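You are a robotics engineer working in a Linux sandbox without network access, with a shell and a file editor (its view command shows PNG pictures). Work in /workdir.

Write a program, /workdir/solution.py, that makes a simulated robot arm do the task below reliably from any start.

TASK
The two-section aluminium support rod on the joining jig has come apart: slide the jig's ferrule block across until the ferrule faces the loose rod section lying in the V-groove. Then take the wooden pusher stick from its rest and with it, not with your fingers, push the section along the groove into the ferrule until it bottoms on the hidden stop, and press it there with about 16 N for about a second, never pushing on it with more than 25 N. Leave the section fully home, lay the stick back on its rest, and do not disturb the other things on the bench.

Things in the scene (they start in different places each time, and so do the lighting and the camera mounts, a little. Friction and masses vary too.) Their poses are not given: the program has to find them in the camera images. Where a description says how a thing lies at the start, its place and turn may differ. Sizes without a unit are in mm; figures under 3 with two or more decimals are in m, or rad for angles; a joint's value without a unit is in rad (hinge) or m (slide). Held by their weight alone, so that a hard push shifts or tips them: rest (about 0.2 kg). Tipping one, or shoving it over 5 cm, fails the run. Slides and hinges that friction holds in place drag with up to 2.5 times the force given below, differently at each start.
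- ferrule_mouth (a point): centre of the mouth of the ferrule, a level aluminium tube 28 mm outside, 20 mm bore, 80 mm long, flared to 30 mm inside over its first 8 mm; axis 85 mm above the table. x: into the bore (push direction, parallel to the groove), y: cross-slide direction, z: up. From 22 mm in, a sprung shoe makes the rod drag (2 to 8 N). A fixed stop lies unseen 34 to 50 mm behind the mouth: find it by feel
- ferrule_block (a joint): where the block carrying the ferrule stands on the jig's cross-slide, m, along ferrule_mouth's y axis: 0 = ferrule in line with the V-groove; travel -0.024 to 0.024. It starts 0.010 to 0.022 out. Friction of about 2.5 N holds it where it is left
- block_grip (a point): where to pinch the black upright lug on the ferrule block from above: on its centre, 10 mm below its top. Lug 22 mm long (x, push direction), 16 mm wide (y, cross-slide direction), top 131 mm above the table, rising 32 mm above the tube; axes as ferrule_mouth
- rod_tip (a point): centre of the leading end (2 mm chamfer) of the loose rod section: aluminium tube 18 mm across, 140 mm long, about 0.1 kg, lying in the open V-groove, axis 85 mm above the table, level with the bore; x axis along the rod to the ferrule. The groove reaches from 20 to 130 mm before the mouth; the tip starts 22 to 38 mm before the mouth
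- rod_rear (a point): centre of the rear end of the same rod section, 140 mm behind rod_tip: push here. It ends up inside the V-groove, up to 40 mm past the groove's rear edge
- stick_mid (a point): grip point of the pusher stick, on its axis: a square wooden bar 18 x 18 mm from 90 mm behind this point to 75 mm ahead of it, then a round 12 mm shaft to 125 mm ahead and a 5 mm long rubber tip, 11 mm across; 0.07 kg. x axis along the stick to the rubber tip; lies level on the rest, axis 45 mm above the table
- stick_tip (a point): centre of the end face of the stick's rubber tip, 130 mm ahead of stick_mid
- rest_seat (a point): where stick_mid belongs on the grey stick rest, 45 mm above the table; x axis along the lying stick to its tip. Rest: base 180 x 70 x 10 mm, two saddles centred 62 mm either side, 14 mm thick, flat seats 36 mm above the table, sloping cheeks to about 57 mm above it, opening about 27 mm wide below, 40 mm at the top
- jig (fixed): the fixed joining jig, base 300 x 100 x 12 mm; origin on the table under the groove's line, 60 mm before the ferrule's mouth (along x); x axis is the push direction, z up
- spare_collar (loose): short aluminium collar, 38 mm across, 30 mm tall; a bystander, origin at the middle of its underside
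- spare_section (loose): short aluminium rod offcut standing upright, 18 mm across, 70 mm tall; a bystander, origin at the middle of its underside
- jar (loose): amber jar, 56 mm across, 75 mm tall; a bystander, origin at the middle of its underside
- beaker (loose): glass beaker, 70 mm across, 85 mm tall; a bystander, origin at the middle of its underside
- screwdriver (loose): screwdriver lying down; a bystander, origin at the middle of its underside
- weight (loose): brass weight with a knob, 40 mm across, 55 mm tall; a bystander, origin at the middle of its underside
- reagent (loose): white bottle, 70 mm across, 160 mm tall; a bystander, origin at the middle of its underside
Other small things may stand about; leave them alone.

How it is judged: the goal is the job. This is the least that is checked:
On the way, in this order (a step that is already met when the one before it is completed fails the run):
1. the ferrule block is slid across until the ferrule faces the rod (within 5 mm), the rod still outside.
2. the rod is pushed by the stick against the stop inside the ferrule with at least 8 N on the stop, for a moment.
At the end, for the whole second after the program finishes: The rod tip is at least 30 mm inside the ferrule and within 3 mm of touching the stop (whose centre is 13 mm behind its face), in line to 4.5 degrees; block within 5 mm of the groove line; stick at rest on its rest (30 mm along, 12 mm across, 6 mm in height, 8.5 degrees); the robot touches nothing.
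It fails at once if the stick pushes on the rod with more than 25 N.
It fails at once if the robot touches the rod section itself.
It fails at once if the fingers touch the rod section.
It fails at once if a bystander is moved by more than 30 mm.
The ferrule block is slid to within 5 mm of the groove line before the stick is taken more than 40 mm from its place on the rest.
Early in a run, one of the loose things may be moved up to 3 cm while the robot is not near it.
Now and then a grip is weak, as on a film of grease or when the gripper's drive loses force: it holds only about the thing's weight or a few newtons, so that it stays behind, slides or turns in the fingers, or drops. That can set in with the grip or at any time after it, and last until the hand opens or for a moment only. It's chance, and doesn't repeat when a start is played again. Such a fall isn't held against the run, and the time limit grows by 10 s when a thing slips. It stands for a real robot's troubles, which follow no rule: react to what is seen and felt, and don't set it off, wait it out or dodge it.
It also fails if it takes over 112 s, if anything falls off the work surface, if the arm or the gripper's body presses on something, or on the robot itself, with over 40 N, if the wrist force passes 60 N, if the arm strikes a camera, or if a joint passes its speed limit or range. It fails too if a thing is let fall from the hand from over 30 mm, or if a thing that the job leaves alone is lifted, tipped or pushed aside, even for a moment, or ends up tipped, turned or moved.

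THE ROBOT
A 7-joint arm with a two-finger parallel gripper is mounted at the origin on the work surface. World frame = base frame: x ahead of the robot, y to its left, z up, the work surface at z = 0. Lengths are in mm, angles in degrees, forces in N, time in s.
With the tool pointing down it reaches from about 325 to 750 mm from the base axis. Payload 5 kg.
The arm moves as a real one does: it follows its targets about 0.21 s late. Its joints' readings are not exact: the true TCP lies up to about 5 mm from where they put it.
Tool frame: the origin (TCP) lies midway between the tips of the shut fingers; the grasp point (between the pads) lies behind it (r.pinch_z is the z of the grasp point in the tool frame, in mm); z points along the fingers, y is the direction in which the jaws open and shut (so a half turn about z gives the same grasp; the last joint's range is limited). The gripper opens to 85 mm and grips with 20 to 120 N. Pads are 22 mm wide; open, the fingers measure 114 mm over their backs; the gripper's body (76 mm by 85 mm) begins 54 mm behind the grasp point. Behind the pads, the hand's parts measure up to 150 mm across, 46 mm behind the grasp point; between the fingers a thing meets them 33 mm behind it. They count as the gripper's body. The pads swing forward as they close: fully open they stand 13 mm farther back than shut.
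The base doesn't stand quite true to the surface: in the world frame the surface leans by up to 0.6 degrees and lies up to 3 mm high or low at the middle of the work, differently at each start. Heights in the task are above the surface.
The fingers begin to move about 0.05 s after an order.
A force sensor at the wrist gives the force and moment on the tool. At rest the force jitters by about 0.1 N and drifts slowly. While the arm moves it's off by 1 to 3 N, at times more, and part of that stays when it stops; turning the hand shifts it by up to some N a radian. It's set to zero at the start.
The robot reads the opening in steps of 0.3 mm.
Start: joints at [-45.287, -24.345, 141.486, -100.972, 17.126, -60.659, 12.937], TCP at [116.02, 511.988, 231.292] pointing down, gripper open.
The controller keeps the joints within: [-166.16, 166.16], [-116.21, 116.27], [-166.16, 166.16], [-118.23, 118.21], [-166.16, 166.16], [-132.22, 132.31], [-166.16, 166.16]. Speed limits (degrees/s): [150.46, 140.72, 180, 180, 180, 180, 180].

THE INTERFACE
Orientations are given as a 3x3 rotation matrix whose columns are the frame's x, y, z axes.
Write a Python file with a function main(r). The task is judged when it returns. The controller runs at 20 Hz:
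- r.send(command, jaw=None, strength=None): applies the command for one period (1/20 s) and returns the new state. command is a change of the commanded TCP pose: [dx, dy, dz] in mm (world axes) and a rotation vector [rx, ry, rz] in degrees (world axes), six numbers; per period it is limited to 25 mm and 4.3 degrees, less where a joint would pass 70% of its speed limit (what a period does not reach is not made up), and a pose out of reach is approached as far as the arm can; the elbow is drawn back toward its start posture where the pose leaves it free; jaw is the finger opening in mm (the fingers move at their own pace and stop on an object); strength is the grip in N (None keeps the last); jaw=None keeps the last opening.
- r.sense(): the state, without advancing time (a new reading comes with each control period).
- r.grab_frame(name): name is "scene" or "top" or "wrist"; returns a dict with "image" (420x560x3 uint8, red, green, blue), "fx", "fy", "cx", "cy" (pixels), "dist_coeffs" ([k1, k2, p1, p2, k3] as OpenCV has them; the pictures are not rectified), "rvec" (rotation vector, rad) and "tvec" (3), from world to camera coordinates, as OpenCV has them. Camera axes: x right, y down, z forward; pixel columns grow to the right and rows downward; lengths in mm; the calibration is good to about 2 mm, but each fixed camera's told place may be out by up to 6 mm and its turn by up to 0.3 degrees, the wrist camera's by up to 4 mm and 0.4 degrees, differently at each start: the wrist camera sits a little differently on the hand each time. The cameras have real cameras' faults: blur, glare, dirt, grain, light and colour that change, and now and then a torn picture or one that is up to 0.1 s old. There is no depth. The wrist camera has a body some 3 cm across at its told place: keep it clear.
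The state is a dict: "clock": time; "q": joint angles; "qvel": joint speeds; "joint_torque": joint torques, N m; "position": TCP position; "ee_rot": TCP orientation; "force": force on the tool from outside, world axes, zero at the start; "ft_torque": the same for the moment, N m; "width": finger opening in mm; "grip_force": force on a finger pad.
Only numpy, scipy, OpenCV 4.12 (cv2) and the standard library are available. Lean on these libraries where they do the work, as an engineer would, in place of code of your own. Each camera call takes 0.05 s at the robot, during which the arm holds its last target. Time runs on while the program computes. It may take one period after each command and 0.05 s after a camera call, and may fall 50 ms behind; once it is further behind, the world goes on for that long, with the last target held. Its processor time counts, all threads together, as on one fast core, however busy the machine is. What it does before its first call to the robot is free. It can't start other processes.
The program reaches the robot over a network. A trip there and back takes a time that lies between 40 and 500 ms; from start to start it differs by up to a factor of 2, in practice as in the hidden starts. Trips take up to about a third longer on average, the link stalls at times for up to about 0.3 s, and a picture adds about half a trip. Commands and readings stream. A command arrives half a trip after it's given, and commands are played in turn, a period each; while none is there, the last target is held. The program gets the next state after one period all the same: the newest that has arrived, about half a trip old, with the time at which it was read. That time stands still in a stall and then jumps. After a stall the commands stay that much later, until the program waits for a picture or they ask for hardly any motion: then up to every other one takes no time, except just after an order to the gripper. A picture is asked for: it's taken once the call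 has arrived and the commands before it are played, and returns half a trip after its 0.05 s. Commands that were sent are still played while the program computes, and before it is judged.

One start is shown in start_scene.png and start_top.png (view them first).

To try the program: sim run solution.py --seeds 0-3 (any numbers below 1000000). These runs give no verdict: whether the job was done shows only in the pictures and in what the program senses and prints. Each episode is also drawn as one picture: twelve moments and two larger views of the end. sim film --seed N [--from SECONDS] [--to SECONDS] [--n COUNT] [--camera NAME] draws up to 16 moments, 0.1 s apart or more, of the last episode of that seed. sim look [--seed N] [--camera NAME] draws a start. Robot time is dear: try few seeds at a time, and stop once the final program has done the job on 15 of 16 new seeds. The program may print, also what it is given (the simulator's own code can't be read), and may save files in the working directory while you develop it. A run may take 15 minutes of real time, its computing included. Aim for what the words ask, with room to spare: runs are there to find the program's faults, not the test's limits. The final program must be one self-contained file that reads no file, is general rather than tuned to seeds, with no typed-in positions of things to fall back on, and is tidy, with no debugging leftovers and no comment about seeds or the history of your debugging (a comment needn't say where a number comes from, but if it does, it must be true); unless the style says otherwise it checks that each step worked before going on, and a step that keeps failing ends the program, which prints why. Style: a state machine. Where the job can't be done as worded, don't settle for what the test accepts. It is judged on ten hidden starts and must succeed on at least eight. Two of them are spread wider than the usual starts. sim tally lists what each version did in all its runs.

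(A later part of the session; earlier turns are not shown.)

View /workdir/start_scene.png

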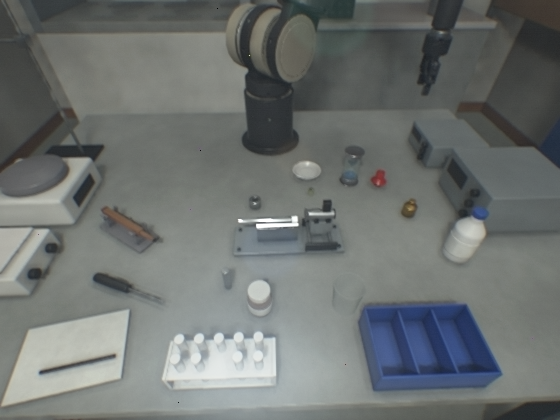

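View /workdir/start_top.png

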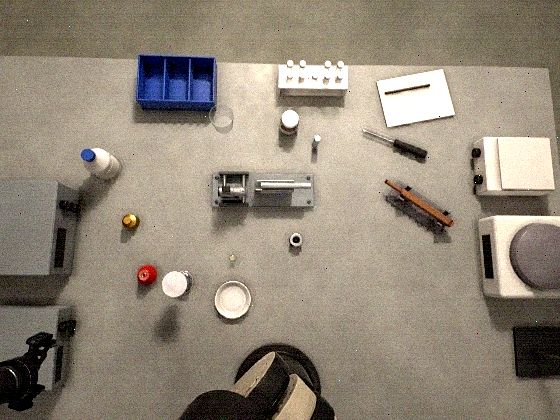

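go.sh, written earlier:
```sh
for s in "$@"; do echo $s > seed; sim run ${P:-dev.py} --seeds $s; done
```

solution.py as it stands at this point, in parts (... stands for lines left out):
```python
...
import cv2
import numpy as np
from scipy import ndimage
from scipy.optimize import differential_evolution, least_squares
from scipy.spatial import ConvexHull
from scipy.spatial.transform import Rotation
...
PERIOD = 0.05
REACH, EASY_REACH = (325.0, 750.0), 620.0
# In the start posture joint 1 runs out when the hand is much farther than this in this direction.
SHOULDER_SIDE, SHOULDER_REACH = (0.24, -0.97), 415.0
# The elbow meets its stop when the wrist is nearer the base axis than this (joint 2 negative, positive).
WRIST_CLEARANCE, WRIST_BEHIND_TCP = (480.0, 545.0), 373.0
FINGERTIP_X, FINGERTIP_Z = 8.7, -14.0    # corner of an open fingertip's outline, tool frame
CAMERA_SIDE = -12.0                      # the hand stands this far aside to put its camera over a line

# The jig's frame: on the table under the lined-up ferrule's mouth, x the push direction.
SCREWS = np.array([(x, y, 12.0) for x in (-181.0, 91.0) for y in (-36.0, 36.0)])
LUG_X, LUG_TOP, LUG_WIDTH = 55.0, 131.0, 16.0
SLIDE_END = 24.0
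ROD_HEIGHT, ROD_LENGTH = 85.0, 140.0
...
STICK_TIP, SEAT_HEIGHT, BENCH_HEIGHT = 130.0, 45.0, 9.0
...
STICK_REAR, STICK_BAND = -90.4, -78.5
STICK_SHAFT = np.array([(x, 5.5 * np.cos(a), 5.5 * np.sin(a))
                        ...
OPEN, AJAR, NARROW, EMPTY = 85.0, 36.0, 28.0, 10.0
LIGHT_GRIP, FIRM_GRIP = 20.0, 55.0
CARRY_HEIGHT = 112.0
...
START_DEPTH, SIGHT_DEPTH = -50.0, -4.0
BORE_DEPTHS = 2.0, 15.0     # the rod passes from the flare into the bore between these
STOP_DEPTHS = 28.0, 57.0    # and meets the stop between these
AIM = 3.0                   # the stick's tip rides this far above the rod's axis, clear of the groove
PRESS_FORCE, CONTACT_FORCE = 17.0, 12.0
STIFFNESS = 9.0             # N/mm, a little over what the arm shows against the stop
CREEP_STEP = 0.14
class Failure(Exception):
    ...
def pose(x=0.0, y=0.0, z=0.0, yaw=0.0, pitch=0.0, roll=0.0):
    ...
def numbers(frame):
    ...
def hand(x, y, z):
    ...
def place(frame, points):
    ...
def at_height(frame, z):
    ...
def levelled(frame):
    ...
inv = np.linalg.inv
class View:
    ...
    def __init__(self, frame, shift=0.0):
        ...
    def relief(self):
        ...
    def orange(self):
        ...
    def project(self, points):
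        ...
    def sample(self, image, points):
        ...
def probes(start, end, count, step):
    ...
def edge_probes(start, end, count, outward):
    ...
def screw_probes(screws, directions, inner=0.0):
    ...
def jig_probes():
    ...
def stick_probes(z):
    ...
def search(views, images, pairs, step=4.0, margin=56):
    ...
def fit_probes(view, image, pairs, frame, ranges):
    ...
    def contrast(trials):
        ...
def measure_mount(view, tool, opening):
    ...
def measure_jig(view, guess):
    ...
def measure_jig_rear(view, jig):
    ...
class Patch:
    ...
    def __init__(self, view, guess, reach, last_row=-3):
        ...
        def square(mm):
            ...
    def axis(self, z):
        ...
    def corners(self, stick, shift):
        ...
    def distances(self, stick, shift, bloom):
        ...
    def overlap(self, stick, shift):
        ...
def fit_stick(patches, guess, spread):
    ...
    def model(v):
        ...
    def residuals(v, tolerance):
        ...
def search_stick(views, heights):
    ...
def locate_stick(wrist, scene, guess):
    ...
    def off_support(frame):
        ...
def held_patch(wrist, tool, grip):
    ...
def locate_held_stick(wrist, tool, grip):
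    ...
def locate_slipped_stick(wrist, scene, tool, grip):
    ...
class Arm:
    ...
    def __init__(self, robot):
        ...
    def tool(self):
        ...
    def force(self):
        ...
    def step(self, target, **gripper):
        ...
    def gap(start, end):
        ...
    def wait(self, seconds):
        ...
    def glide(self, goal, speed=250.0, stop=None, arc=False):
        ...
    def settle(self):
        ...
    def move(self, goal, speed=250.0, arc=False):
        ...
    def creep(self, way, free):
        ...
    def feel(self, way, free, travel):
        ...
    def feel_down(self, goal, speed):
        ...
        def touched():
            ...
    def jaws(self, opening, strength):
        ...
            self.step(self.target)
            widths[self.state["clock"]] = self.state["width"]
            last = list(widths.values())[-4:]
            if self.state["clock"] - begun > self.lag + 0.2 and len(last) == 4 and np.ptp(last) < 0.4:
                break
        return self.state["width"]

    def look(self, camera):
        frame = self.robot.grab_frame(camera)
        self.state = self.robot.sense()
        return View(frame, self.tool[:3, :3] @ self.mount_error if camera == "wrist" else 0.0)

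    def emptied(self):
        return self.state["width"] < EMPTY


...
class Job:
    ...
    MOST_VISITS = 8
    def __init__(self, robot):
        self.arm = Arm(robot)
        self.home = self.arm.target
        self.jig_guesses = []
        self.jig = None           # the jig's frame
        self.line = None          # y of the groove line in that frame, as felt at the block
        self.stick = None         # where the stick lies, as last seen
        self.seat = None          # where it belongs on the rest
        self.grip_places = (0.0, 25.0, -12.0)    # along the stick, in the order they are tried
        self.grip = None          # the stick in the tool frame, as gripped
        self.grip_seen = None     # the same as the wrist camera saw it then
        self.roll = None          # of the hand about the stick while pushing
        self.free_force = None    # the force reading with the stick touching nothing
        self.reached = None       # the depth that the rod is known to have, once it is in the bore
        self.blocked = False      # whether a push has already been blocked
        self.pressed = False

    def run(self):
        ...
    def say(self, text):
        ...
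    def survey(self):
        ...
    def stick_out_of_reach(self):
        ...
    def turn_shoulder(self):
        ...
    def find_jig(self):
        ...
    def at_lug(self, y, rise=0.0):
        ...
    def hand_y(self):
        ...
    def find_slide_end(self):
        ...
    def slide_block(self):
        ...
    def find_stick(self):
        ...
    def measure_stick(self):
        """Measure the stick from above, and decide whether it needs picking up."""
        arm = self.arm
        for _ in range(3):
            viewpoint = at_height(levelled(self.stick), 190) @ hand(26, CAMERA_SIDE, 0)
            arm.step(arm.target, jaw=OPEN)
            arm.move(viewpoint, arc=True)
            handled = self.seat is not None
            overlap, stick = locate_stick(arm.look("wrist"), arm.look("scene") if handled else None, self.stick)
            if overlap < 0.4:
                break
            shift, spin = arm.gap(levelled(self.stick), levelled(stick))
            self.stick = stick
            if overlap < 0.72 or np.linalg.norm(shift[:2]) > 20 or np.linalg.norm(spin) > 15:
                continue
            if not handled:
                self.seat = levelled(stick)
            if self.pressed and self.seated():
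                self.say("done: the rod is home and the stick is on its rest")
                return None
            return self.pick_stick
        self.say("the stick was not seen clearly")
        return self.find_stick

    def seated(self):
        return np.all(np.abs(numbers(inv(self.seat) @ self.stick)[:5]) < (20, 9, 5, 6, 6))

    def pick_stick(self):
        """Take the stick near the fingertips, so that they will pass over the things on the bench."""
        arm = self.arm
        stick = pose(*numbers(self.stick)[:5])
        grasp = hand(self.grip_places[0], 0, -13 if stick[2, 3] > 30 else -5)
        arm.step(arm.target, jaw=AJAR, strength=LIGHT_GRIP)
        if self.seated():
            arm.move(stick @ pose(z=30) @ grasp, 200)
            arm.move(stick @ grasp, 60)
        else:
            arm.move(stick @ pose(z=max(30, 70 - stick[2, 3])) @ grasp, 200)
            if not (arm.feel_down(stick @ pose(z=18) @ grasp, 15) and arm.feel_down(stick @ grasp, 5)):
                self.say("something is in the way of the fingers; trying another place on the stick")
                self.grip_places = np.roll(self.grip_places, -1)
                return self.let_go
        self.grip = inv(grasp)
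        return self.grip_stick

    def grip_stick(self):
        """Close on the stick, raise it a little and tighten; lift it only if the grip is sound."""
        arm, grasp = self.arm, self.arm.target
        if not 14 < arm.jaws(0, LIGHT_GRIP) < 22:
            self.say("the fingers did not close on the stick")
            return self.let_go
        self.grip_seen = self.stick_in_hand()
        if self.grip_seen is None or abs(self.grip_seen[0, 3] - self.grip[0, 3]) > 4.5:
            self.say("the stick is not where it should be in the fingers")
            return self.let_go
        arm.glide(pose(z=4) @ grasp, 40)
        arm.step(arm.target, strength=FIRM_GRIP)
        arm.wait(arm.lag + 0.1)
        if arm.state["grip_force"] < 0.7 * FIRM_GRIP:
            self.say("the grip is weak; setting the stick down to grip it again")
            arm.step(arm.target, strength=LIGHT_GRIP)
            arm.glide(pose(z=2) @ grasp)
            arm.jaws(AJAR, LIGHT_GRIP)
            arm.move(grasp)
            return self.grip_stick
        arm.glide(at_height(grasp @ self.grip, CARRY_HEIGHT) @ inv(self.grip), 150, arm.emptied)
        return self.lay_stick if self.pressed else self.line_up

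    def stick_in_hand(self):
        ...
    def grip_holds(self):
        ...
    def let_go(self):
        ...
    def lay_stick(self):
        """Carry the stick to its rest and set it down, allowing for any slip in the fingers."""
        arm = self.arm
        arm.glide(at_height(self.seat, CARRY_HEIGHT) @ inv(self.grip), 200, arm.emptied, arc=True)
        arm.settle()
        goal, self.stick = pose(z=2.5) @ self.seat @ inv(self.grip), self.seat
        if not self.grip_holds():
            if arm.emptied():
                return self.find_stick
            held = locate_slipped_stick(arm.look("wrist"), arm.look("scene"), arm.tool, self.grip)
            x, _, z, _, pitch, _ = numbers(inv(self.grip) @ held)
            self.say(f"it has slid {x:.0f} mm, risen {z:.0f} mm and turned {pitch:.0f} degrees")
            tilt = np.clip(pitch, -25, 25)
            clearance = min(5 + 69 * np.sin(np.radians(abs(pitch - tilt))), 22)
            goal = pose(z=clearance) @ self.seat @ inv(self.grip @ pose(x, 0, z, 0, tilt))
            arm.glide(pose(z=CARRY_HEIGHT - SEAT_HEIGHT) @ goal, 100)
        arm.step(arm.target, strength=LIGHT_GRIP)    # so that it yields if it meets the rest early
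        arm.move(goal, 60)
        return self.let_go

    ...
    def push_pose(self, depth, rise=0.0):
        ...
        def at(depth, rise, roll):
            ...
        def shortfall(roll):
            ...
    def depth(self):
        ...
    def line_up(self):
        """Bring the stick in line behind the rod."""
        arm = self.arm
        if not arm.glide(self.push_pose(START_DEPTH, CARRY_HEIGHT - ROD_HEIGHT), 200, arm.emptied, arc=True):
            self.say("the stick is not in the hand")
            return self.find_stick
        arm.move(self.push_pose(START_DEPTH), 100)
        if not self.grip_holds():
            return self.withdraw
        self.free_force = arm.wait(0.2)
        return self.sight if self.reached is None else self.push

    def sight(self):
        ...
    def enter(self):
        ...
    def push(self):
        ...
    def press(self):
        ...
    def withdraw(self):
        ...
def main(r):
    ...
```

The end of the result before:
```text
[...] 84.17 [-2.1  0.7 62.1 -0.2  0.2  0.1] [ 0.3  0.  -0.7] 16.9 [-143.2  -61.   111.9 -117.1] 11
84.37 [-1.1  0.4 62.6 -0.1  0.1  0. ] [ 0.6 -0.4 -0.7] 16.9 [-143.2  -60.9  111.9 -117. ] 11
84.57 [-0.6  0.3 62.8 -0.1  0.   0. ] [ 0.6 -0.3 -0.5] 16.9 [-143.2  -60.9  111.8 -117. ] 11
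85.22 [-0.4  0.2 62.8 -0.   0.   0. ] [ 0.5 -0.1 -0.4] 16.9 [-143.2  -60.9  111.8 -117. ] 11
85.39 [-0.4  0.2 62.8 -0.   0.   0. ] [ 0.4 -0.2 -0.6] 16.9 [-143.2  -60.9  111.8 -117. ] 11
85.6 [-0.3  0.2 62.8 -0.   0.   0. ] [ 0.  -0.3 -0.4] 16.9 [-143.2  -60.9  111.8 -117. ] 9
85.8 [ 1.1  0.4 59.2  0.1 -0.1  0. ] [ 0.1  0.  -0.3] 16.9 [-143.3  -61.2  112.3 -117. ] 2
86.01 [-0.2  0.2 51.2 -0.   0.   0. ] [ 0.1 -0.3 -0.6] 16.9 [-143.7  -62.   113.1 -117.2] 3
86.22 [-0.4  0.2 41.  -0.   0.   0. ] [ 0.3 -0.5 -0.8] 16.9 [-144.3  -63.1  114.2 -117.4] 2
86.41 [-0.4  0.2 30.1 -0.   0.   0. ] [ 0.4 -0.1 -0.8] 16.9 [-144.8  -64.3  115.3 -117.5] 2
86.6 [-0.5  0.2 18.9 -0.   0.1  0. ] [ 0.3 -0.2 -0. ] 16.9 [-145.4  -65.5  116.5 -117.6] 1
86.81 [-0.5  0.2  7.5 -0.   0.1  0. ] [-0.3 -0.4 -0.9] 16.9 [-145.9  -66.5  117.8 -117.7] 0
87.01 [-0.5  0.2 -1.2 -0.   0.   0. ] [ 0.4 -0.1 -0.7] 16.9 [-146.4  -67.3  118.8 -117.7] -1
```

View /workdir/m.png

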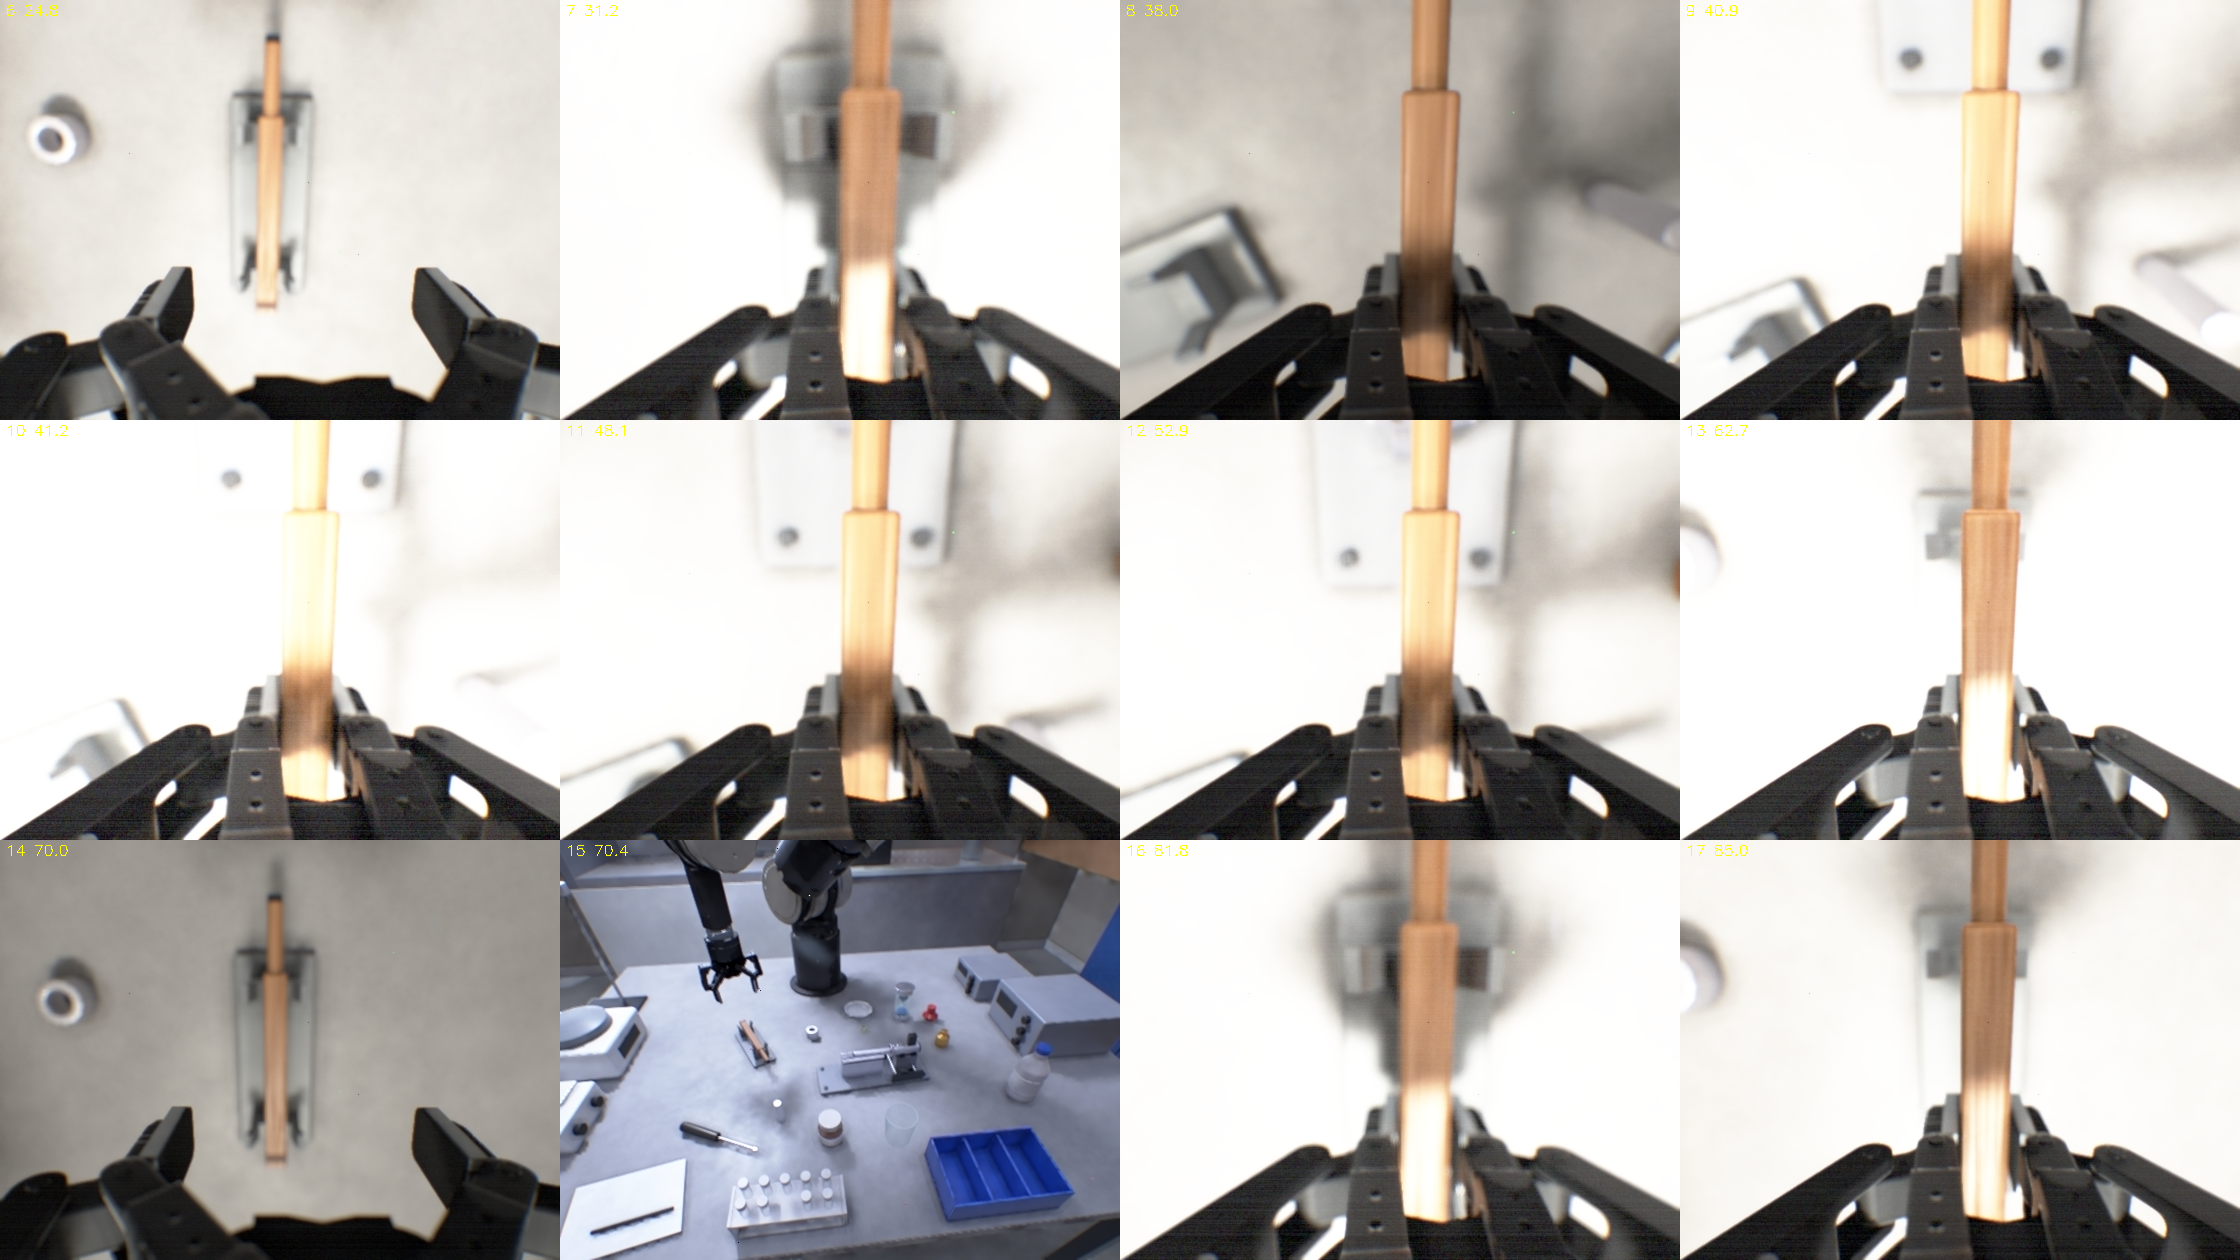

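```bash
cd /workdir && cat > hz.py <<'E'
import pickle,numpy as np,glob
from solution import *
np.set_printoptions(precision=1,suppress=True,linewidth=200)
for p in sorted(glob.glob('d/old_*.pkl')+glob.glob('d/run_*.pkl')):
    fr,st,cm,ex=pickle.load(open(p,'rb'))
    if not ex or ex.get('seat') is None: continue
    se=ex['seat'];out=[];hd=[]
    for n,f,s in fr:
        if n!='wrist': continue
        T=np.eye(4);T[:3,:3]=s['ee_rot'];T[:3,3]=s['position'];v=View(f,T[:3,:3]@ex['mount'])
        if np.hypot(*(T[:2,3]-se[:2,3]))>50: continue
        if s['width']>80 and T[2,3]>180:
            o,k=locate_stick(v,None,at_height(se,45))
            if o>.6: out.append(round(k[2,3]-45,1))
        elif 16<s['width']<19:
            g=locate_held_stick(v,T,inv(hand(0,0,-13)))
            if g is not None and T[2,3]<45: hd.append(round(place(T@g,(60,0,0))[2]-45,1))
    print(p[2:-4].ljust(8),'jig z',round(ex['jig'][2,3],1),'seat',round(se[2,3]-45,1),'views',np.array(out),'held',np.array(hd))
E
python3 hz.py; python3 - <<'E'
import os;os.chdir('/workdir')
import pickle,numpy as np
from solution import *
fr,st,cm,ex=pickle.load(open('d/run_120.pkl','rb'));ims=[]
for i in (6,14):
    n,f,s=fr[i];v=View(f,np.array(s['ee_rot'])@ex['mount']);P=Patch(v,ex['seat'],55);o,k=locate_stick(v,None,at_height(ex['seat'],45))
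    im=cv2.resize(v.colour.astype(np.uint8)[20:330,220:320,::-1],None,fx=4,fy=4,interpolation=cv2.INTER_CUBIC)
    for q in P.rim: cv2.circle(im,tuple(np.int32((q-(220,20)+.5)*4)),1,(255,0,0),-1)
    for c in P.corners(k,0): cv2.polylines(im,[cv2.convexHull(np.int32((c-(220,20)+.5)*4))],True,(0,200,0))
    ims.append(im)
cv2.imwrite('m.png',np.hstack(ims))
E
```

View /workdir/m.png

```text
old_10   jig z 2.3 seat 0.3 views [0.3 0. ] held [-2.1]
old_11   jig z -1.4 seat -1.6 views [-1.6 -2.1 -1.7] held [-0.6 -0.7 -0.5]
old_5    jig z -0.9 seat -1.8 views [-2.5 -3.  -2.8 -2.6] held [-3.1 -2.3 -3.1]
old_7    jig z 3.1 seat 0.2 views [ 0.2 -0.2] held [-0.5]
old_8    jig z 2.9 seat 0.7 views [0.7 0.8 0.9] held [1.3 1. ]
run_11   jig z -1.4 seat -1.4 views [-1.4 -1.6 -1.5] held [-0.8 -0.7]
run_110  jig z 1.3 seat -0.4 views [-0.4 -0.8] held [1.]
run_115  jig z 1.8 seat 1.9 views [1.9 1.5] held [2.1]
run_12   jig z -0.2 seat 3.7 views [3.7 3.5] held [5.5]
run_120  jig z -2.1 seat -9.0 views [-8.3 -1.9] held [0.6 1.4]
run_13   jig z -0.5 seat -1.0 views [-1.  -0.8] held [-1.3]
run_14   jig z 1.5 seat 1.9 views [1.9 1.6] held [3.2]
run_2    jig z -1.6 seat -2.4 views [-3.4 -3.4 -3.4] held [-2.2 -3.2]
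run_3    jig z -2.4 seat -0.7 views [-1.8 -1.8] held [-2.2]
run_4    jig z 1.0 seat 5.8 views [4.8 4.8] held [0.7]
run_5    jig z 1.5 seat -2.6 views [-2.6 -2.6] held [-3.]
run_6    jig z 4.5 seat 4.3 views [4.2 4. ] held [2.2]
run_8    jig z 2.7 seat 0.8 views [0.8 0.9] held [1.7]
run_9    jig z -0.8 seat 0.6 views [0.8 0.4 0.4] held [-0.8  0.5]
```

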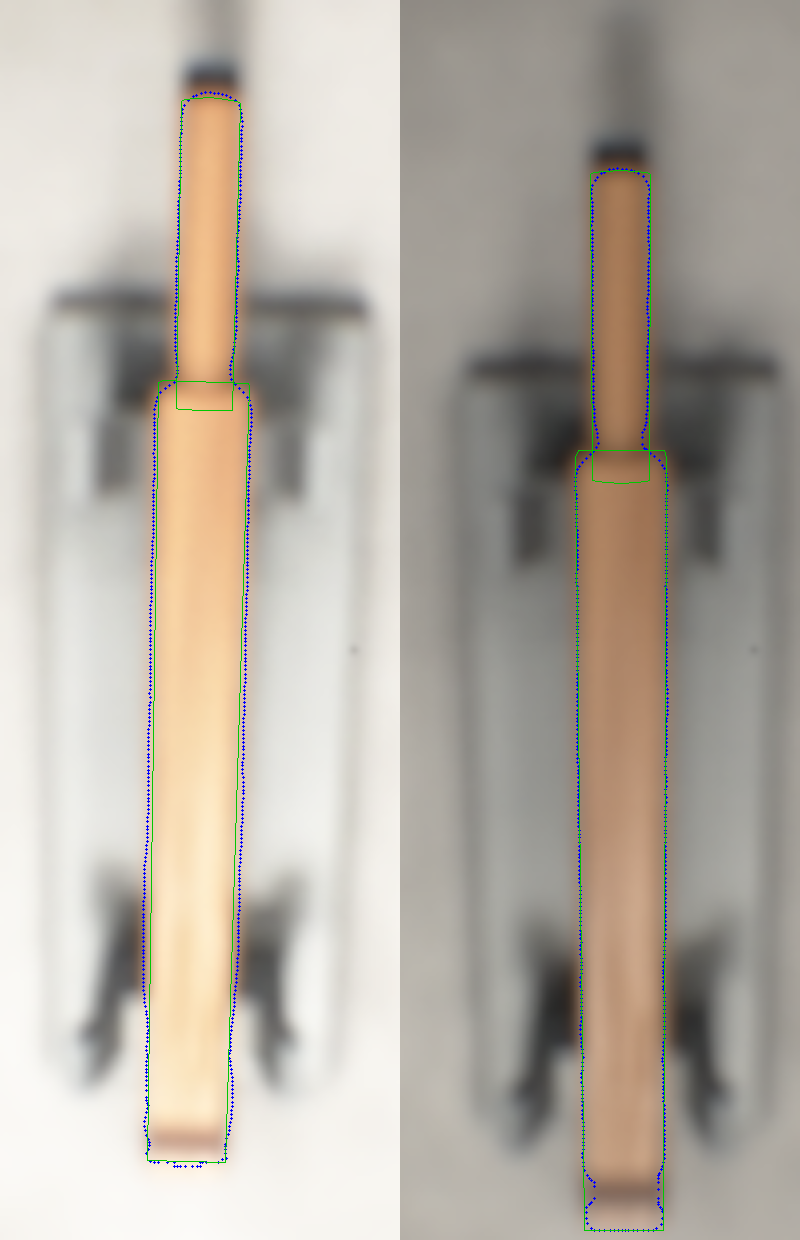

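```bash
cd /workdir && python3 - <<'E'
s=open('solution.py').read()
def rep(a,b):
    global s
    assert s.count(a)==1,(s.count(a),a)
    s=s.replace(a,b)
rep('''                self.seat = levelled(stick)
''','''                expected = self.jig[2, 3] + SEAT_HEIGHT
                height = np.clip(stick[2, 3], expected - 5, expected + 5)
                self.seat = self.stick = at_height(levelled(stick), height)
''')
rep('< (20, 9, 5, 6, 6))','< (20, 9, 13, 6, 6))')
rep('''        stick = pose(*numbers(self.stick)[:5])
''','''        self.from_seat = self.seated()
        stick = at_height(self.stick, self.seat[2, 3]) if self.from_seat else self.stick
        stick = pose(*numbers(stick)[:5])
''')
rep('''        if self.seated():
            arm.move(stick @ pose(z=30)''','''        if self.from_seat:
            arm.move(stick @ pose(z=30)''')
rep('''        arm.glide(pose(z=4) @ grasp, 40)
''','''        if self.from_seat:
            # Glare can spoil any one measure of the stick's height, so the middle one of three counts.
            seen = place(grasp @ self.grip_seen, (60, 0, 0))[2]
            height = np.median([self.seat[2, 3], self.jig[2, 3] + SEAT_HEIGHT, seen])
            self.seat, self.grip = at_height(self.seat, height), inv(grasp) @ at_height(grasp @ self.grip, height)
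        arm.glide(pose(z=4) @ grasp, 40)
''')
rep('''        self.grip_seen = None     #''','''        self.from_seat = True     # whether it was gripped on the rest, which makes laying it back exact
        self.grip_seen = None     #''')
rep('''        if not self.grip_holds():
            if arm.emptied():
''','''        slipped = not self.grip_holds()
        if slipped:
            if arm.emptied():
''')
rep('''        arm.move(goal, 60)
        return self.let_go
''','''        if self.from_seat and not slipped:
            arm.move(goal, 60)
        else:
            arm.move(pose(z=7) @ goal, 60)
            if arm.feel(np.array([0.0, 0.0, -1.0]), arm.wait(0.1), 7):
                arm.step(pose(z=1) @ arm.tool)
        return self.let_go
''')
rep('''        self.from_seat = True     # whether it was gripped on the rest, which makes laying it back exact
        self.grip_seen = None     # the same as the wrist camera saw it then
''','''        self.grip_seen = None     # the same as the wrist camera saw it then
        self.from_seat = True     # whether it was gripped on the rest, which makes laying it back exact
''')
open('solution.py','w').write(s)
E
awk 'length>115{print FNR": "length}' solution.py; bash go.sh 120; echo "line_up 30 6 24" > fault; P=devf.py bash go.sh 15
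```

```text
seed 120: ran (36.92 s, 1.36 s of it while the program computed)
  peaks (forces smoothed over 0.04 s; joint_speed as a share of its limit): {'wrist_N': 18.99, 'joint_speed': 0.5}
  printed:
       0.0 s  survey
       1.6 s  find_jig
       7.9 s  find_slide_end
      16.3 s  slide_block
    line 1.86 jig [540.75 169.12  -2.05  93.81] w 28.028000000000002
      21.0 s  measure_stick
    STOP the arm cannot reach [ 406. -197.  190. -153.]
    mount [-1.18  2.04 -1.24] lag 0.5708500000000001 q4 -117.93530804892323
seed 120 drawn, picture: /workdir/pics/film_74_120.png
1 run
seed 15: ran (93.32 s, 2.36 s of it while the program computed)
  peaks (forces smoothed over 0.04 s; joint_speed as a share of its limit): {'wrist_N': 18.57, 'joint_speed': 0.38}
  printed:
       0.0 s  survey
       1.3 s  turn_shoulder
       5.8 s  find_jig
       9.1 s  find_slide_end
      18.6 s  slide_block
    line 0.51 jig [552.41 272.46   0.16  76.83] w 28.028000000000002
      23.1 s  measure_stick
      28.5 s  pick_stick
      32.4 s  grip_stick
      35.1 s  line_up
    FAULT 36.5417
      37.3 s  the stick is not in the hand
      37.3 s  find_stick
      40.2 s  measure_stick
      43.0 s  pick_stick
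      56.0 s  grip_stick
       slip [-0.72 -6.06] -2.3
      59.1 s  line_up
       slip [-0.64 -2.38] -2.6
      62.1 s  sight
      65.3 s  enter
      70.9 s  push
       slip [-0.91 -3.22] -6.1
      76.3 s  press
      77.5 s  pressed with 17.1 N, 36 mm in
      77.5 s  withdraw
      78.7 s  lay_stick
       slip [ 0.22 -1.63] 1.1
      87.9 s  let_go
      88.9 s  measure_stick
      91.6 s  done: the rod is home and the stick is on its rest
    mount [-1.18  3.47  1.85] lag 0.53335 q4 -117.90259143347546
seed 15 drawn, picture: /workdir/pics/film_75_15.png
1 run
```

```bash
cd /workdir && cp d/run_120.pkl d/flip_120.pkl && python3 - <<'E'
import pickle,numpy as np
from solution import *
np.set_printoptions(precision=2,suppress=True,linewidth=200)
fr,st,cm,ex=pickle.load(open('d/run_120.pkl','rb'));ims=[]
print([(i,n,round(s['clock'],1)) for i,(n,f,s) in enumerate(fr)])
g=search_stick([View(fr[0][1]),View(fr[1][1])],[45]);print(numbers(g))
n,f,s=fr[6];v=View(f,np.array(s['ee_rot'])@ex['mount']);P=Patch(v,g,55)
for st0 in P.axis(45):
    (o,),k=fit_stick([P],st0,(30,30,20,10,.4,.4,1.));print(o,numbers(k),np.mean(np.log1p(P.distances(k,0,0)**2)))
    im=cv2.resize(v.colour.astype(np.uint8)[20:330,220:320,::-1],None,fx=4,fy=4,interpolation=cv2.INTER_CUBIC)
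    for q in P.rim: cv2.circle(im,tuple(np.int32((q-(220,20)+.5)*4)),1,(255,0,0),-1)
    for c in P.corners(k,0): cv2.polylines(im,[cv2.convexHull(np.int32((c-(220,20)+.5)*4))],True,(0,200,0))
    ims.append(im)
cv2.imwrite('m.png',np.hstack(ims))
E
```

View /workdir/m.png

```text
[(0, 'top', 0.3), (1, 'scene', 0.6), (2, 'wrist', 1.1), (3, 'wrist', 1.5), (4, 'wrist', 7.4), (5, 'wrist', 7.9), (6, 'wrist', 25.2)]
[ 380.  -230.    45.    27.5    0.     0. ]
0.49371706526145115 [ 403.42 -213.49   76.93   25.84    0.08   -0.19] 0.902390167852591
0.6853497379813169 [ 427.26 -199.29  -45.45 -153.46   -0.12    0.03] 2.0292874208572576
```

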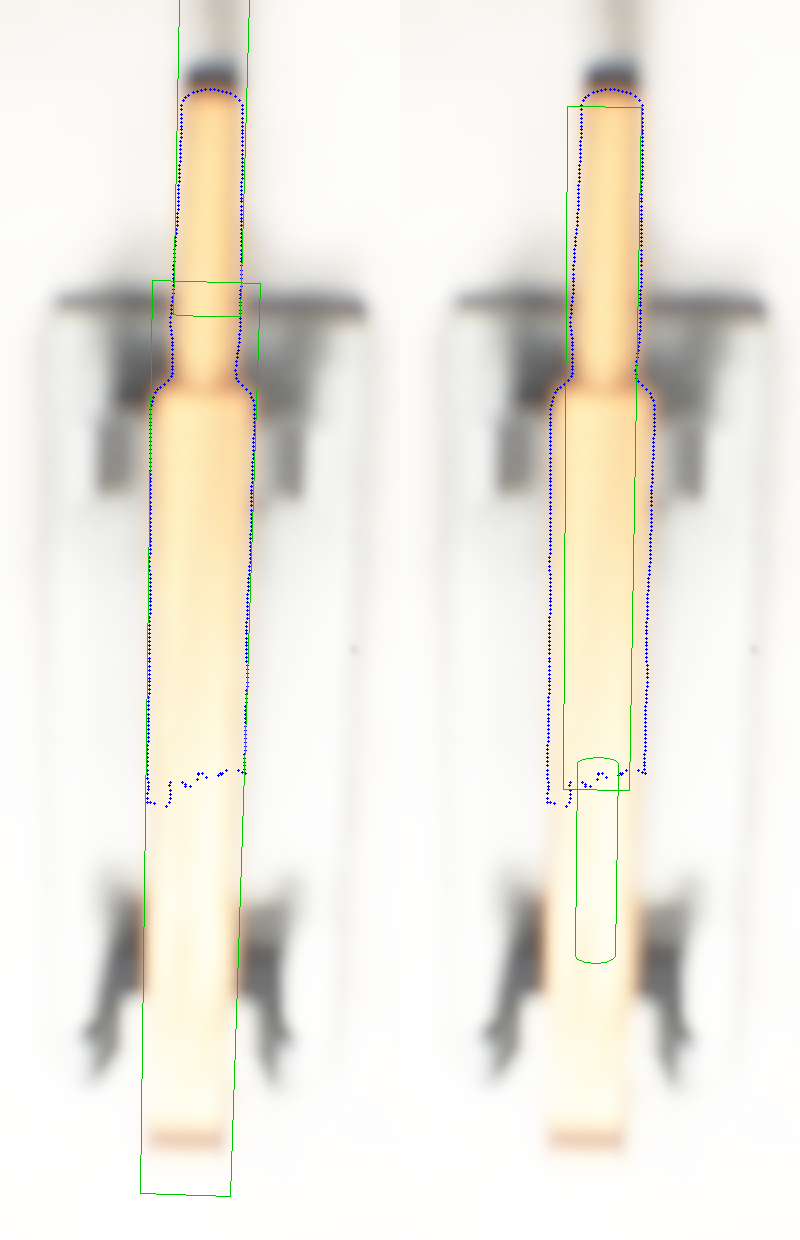

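```bash
cd /workdir && python3 - <<'E'
import pickle,numpy as np,glob
for p in sorted(glob.glob('d/old_*.pkl')+glob.glob('d/run_*.pkl')):
    fr,st,cm,ex=pickle.load(open(p,'rb'))
    print(p[2:-4].ljust(8),' '.join(f"{s['clock']:.0f}s:{np.median(f['image'][:250]):.0f}{'o' if s['width']>80 else ''}" for n,f,s in fr if n=='wrist'))
E
```

```text
old_10   1s:114o 2s:98o 10s:107o 10s:158o 22s:164o 27s:164 38s:166o 53s:114 57s:160 60s:162 60s:162 65s:178 69s:164 78s:171 84s:164o
old_11   1s:129o 2s:201o 9s:124o 10s:123o 22s:143o 28s:182 32s:142o 38s:150 44s:157 47s:148 47s:171 55s:160 61s:134o 67s:159 73s:134 75s:191 76s:148 81s:149 92s:136o 108s:145
old_5    1s:107o 1s:113o 7s:109o 8s:109o 25s:101o 40s:119 45s:83 48s:121 48s:109 55s:111 61s:102o 66s:119 70s:102o 75s:119 81s:100 84s:109 84s:128 88s:111 92s:141 102s:111 108s:102o
old_7    1s:108o 2s:126o 8s:141o 8s:142o 19s:102o 25s:140 30s:178 32s:150 33s:150 45s:147 49s:126 54s:146 61s:157 67s:159o
old_8    1s:127o 2s:112o 7s:159o 8s:132o 19s:129o 24s:162 30s:178 33s:147 33s:146 41s:150 47s:87o 52s:163 58s:156 60s:187 61s:121 66s:118 70s:160 81s:150 87s:129o
run_0    2s:216o 9s:219o
run_1    2s:105o 6s:140o 21s:114 25s:108 38s:122 40s:117 44s:125 48s:140 68s:146 78s:115
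run_10   1s:114o 2s:147o 9s:158o 10s:158o 19s:207o 20s:164o
run_11   1s:129o 2s:130o 9s:124o 10s:142o 30s:143o 35s:160 40s:142o 46s:159 51s:130 54s:149 55s:149 62s:150 67s:149 73s:146 81s:159 87s:142o
run_110  1s:125o 2s:149o 9s:131o 10s:131o 30s:165o 36s:106 41s:150 44s:169 44s:97 52s:99 58s:139 68s:146 74s:129o
run_115  1s:176o 2s:148o 7s:163o 8s:167o 34s:156o 39s:174 44s:177 47s:138 48s:175 55s:176 65s:170 71s:155o
run_12   1s:101o 1s:76o 9s:105o 9s:92o 27s:121o 32s:97 38s:69 40s:109 40s:102 47s:110 58s:109 64s:95o
run_120  1s:233o 2s:220o 7s:220o 8s:242o 25s:251o
run_13   1s:141o 2s:133o 9s:151o 10s:97o 30s:214o 35s:229 40s:158 43s:147 44s:224 50s:170 56s:105 60s:146 69s:158 75s:144o
run_14   1s:130o 1s:59o 9s:138o 9s:106o 25s:143o 30s:187 35s:150 37s:146 38s:145 44s:144 48s:145 53s:141 53s:156 63s:134o 66s:168o 78s:159 83s:152 87s:143 97s:159 103s:142o
run_15   1s:112o 1s:188o 9s:143o 9s:143o 28s:167o 33s:128 43s:150o 57s:183 62s:124 65s:184 65s:197 72s:251 83s:184 91s:187o
run_2    1s:116o 1s:152o 8s:136o 8s:137o 21s:136o 26s:219 31s:111 32s:88 35s:143 35s:143 39s:144 39s:124 45s:198 45s:143 45s:104 52s:136o 57s:159 63s:139 63s:139 66s:169 66s:161 70s:144 74s:144 84s:143 90s:116o
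run_3    1s:101o 2s:116o 8s:97o 8s:121o 27s:119o 42s:176 47s:136 50s:136 50s:144 54s:145 59s:137 69s:127 75s:119o
run_4    1s:128o 1s:128o 8s:113o 9s:129o 28s:137o 42s:170 47s:114 50s:140 50s:140 54s:123 58s:222 67s:153 73s:142o
run_5    1s:107o 1s:113o 7s:115o 7s:104o 25s:101o 30s:154 35s:107 38s:109 38s:109 45s:111 49s:114 58s:111 63s:154o
run_6    1s:132o 2s:133o 9s:133o 10s:155o 23s:139o 29s:160 35s:150 35s:139 38s:151 38s:151 50s:154 54s:105 64s:161 71s:157o
run_7    1s:108o 2s:126o 8s:125o 8s:143o 18s:145o 18s:147o
run_8    1s:127o 2s:127o 7s:132o 8s:132o 24s:129o 29s:162 35s:156 38s:147 38s:147 46s:146 51s:232 58s:159 64s:129o
run_9    1s:157o 1s:181o 9s:111o 10s:143o 22s:134o 27s:144 33s:141 36s:159 36s:103 50s:147 51s:222 56s:148 57s:148 57s:148 64s:140o 70s:241 76s:117 78s:189 78s:232 89s:183 94s:178 98s:143 107s:160 112s:103o
```

```bash
cd /workdir && python3 - <<'E'
s=open('solution.py').read()
def rep(a,b):
    global s
    assert s.count(a)==1,(s.count(a),a)
    s=s.replace(a,b)
rep('''    def look(self, camera):
        frame = self.robot.grab_frame(camera)
        self.state = self.robot.sense()
''','''    def look(self, camera, tries=1):
        """A picture. Given more tries, an overexposed one is taken again and the darkest is kept."""
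        def brightness(frame):
            return np.median(frame["image"][:250])

        frames = [self.robot.grab_frame(camera)]
        while len(frames) < tries and brightness(frames[-1]) > OVEREXPOSED:
            frames.append(self.robot.grab_frame(camera))
        frame, self.state = min(frames, key=brightness), self.robot.sense()
''')
rep('''CAMERA_SIDE = -12.0 ''','''OVEREXPOSED = 210                        # above this grey level of the bench, the wood washes out
CAMERA_SIDE = -12.0 ''')
rep('''            overlap, stick = locate_stick(arm.look("wrist"), arm.look("scene") if handled else None, self.stick)
            if overlap < 0.4:
                break
            shift, spin = arm.gap(levelled(self.stick), levelled(stick))
            self.stick = stick
            if overlap < 0.72 or np.linalg.norm(shift[:2]) > 20 or np.linalg.norm(spin) > 15:
                continue
''','''            wrist, scene = arm.look("wrist", tries=5), arm.look("scene") if handled else None
            overlap, stick = locate_stick(wrist, scene, self.stick)
            if overlap < 0.4:
                break
            shift, spin = arm.gap(levelled(self.stick), levelled(stick))
            if overlap < 0.72:    # a poor fit only says where to look next
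                self.stick = pose(*shift[:2]) @ self.stick
                continue
            self.stick = stick
            if np.linalg.norm(shift[:2]) > 20 or np.linalg.norm(spin) > 15:
                continue
''')
open('solution.py','w').write(s)
E
cat > ov.py <<'E'
import pickle,numpy as np,glob
from solution import *
np.set_printoptions(precision=1,suppress=True,linewidth=200)
for p in sorted(glob.glob('d/run_*.pkl')):
    fr,st,cm,ex=pickle.load(open(p,'rb'))
    if not ex or ex.get('seat') is None: continue
    se=ex['seat']
    for n,f,s in fr:
        T=np.eye(4);T[:3,:3]=s['ee_rot'];T[:3,3]=s['position']
        if n=='wrist' and np.hypot(*(T[:2,3]-se[:2,3]))<50 and s['width']>80 and T[2,3]>180:
            out=[]
            for lv in (210,228,242):
                g=dict(f,image=np.clip(f['image']*(lv/np.median(f['image'][:250])),0,255).astype(np.uint8))
                o,k=locate_stick(View(g,T[:3,:3]@ex['mount']),None,at_height(se,45));out+=[round(o,2),numbers(inv(se)@k)[:4]]
            print(p[6:-4],*out);break
E
python3 ov.py; bash go.sh 120;  python3 -c "
import pickle,numpy as np
fr=pickle.load(open('/workdir/d/run_120.pkl','rb'))[0]
print([(round(s['clock']),np.median(f['image'][:250])) for n,f,s in fr if n=='wrist'])"
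```

```text
11 0.92 [ 0.  0.  0. -0.] 0.93 [ 0.3  0.  -2.3 -0. ] 0.94 [ 0.4  0.  -4.5 -0. ]
110 0.92 [-0.  -0.1 -0.2  0. ] 0.92 [-0.1 -0.2 -0.8  0. ] 0.86 [ 0.  -0.2 -2.  -0. ]
115 0.94 [-0.   0.  -0.1  0. ] 0.93 [-0.   0.  -0.1  0. ] 0.93 [0.1 0.  0.1 0. ]
12 0.91 [-0.1 -0.  -0.2 -0. ] 0.93 [-0.2 -0.1 -2.1 -0. ] 0.93 [ 0.1 -0.  -3.5  0. ]
13 0.92 [-0.  0. -0.  0.] 0.92 [ 0.  0.  0. -0.] 0.92 [0.  0.  0.1 0. ]
14 0.94 [-0.  0. -0.  0.] 0.93 [0.1 0.  0.1 0. ] 0.94 [ 0.  0. -0.  0.]
15 0.91 [ 0.  -0.  -1.2 -0.1] 0.93 [ 0.2 -0.2 -1.  -0.2] 0.42 [45.5 -1.7 68.2 -1.7]
2 0.92 [-0.3 -0.  -1.  -0. ] 0.97 [-0.4  0.  -1.7 -0. ] 0.97 [-0.5  0.  -2.7 -0. ]
3 0.94 [-0.3 -0.  -1.1 -0. ] 0.94 [-0.3 -0.  -1.1  0. ] 0.94 [-0.3  0.  -1.2 -0. ]
4 0.91 [-0.2 -0.  -1.  -0. ] 0.94 [-0.5 -0.1 -2.6 -0. ] 0.94 [-0.3 -0.1 -5.5 -0. ]
5 0.91 [ 0.   0.   0.1 -0. ] 0.92 [-0.1  0.  -0.4 -0.1] 0.93 [-0.2  0.  -1.3 -0.1]
6 0.95 [-0.  -0.  -0.5  0. ] 0.94 [-0.2 -0.  -1.2  0.1] 0.95 [-0.4 -0.  -2.8  0.2]
8 0.93 [ 0.2 -0.1 -2.3  0.1] 0.96 [ 0.2 -0.1 -5.1  0.1] 0.93 [ 0.3  0.1 -6.9 -0.1]
9 0.9 [-0.   0.   0.2  0. ] 0.91 [-0.   0.   0.2  0. ] 0.92 [-0.1 -0.1 -0.4  0. ]
seed 120: ran (74.62 s, 1.57 s of it while the program computed)
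  peaks (forces smoothed over 0.04 s; joint_speed as a share of its limit): {'wrist_N': 18.9, 'joint_speed': 0.39}
  printed:
       0.0 s  survey
       1.6 s  find_jig
       7.7 s  find_slide_end
      16.3 s  slide_block
    line 1.9 jig [540.79 169.15  -2.31  93.82] w 28.028000000000002
      20.9 s  measure_stick
      26.0 s  pick_stick
      31.2 s  grip_stick
      34.1 s  line_up
       slip [-0.2  -1.85] 0.5
      39.4 s  sight
      42.6 s  enter
      48.2 s  push
       slip [-0.25 -1.3 ] 0.5
       slip [-0.76 -1.61] -0.4
      57.6 s  press
      59.1 s  pressed with 17.3 N, 45 mm in
      59.1 s  withdraw
      60.3 s  lay_stick
       slip [-0.65  0.18] -3.4
      66.2 s  let_go
      67.2 s  measure_stick
      72.9 s  done: the rod is home and the stick is on its rest
    mount [-1.18  2.04 -1.24] lag 0.5708500000000001 q4 -117.93508010639907
seed 120 drawn, picture: /workdir/pics/film_76_120.png
1 run
[(1, np.float64(233.0)), (2, np.float64(220.0)), (7, np.float64(247.0)), (8, np.float64(220.0)), (25, np.float64(228.0)), (26, np.float64(228.0)), (26, np.float64(195.0)), (33, np.float64(253.0)), (39, np.float64(253.0)), (42, np.float64(190.0)), (42, np.float64(218.0)), (49, np.float64(252.0)), (54, np.float64(246.0)), (64, np.float64(254.0)), (71, np.float64(229.0)), (71, np.float64(229.0)), (72, np.float64(229.0)), (72, np.float64(229.0)), (72, np.float64(247.0))]
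```

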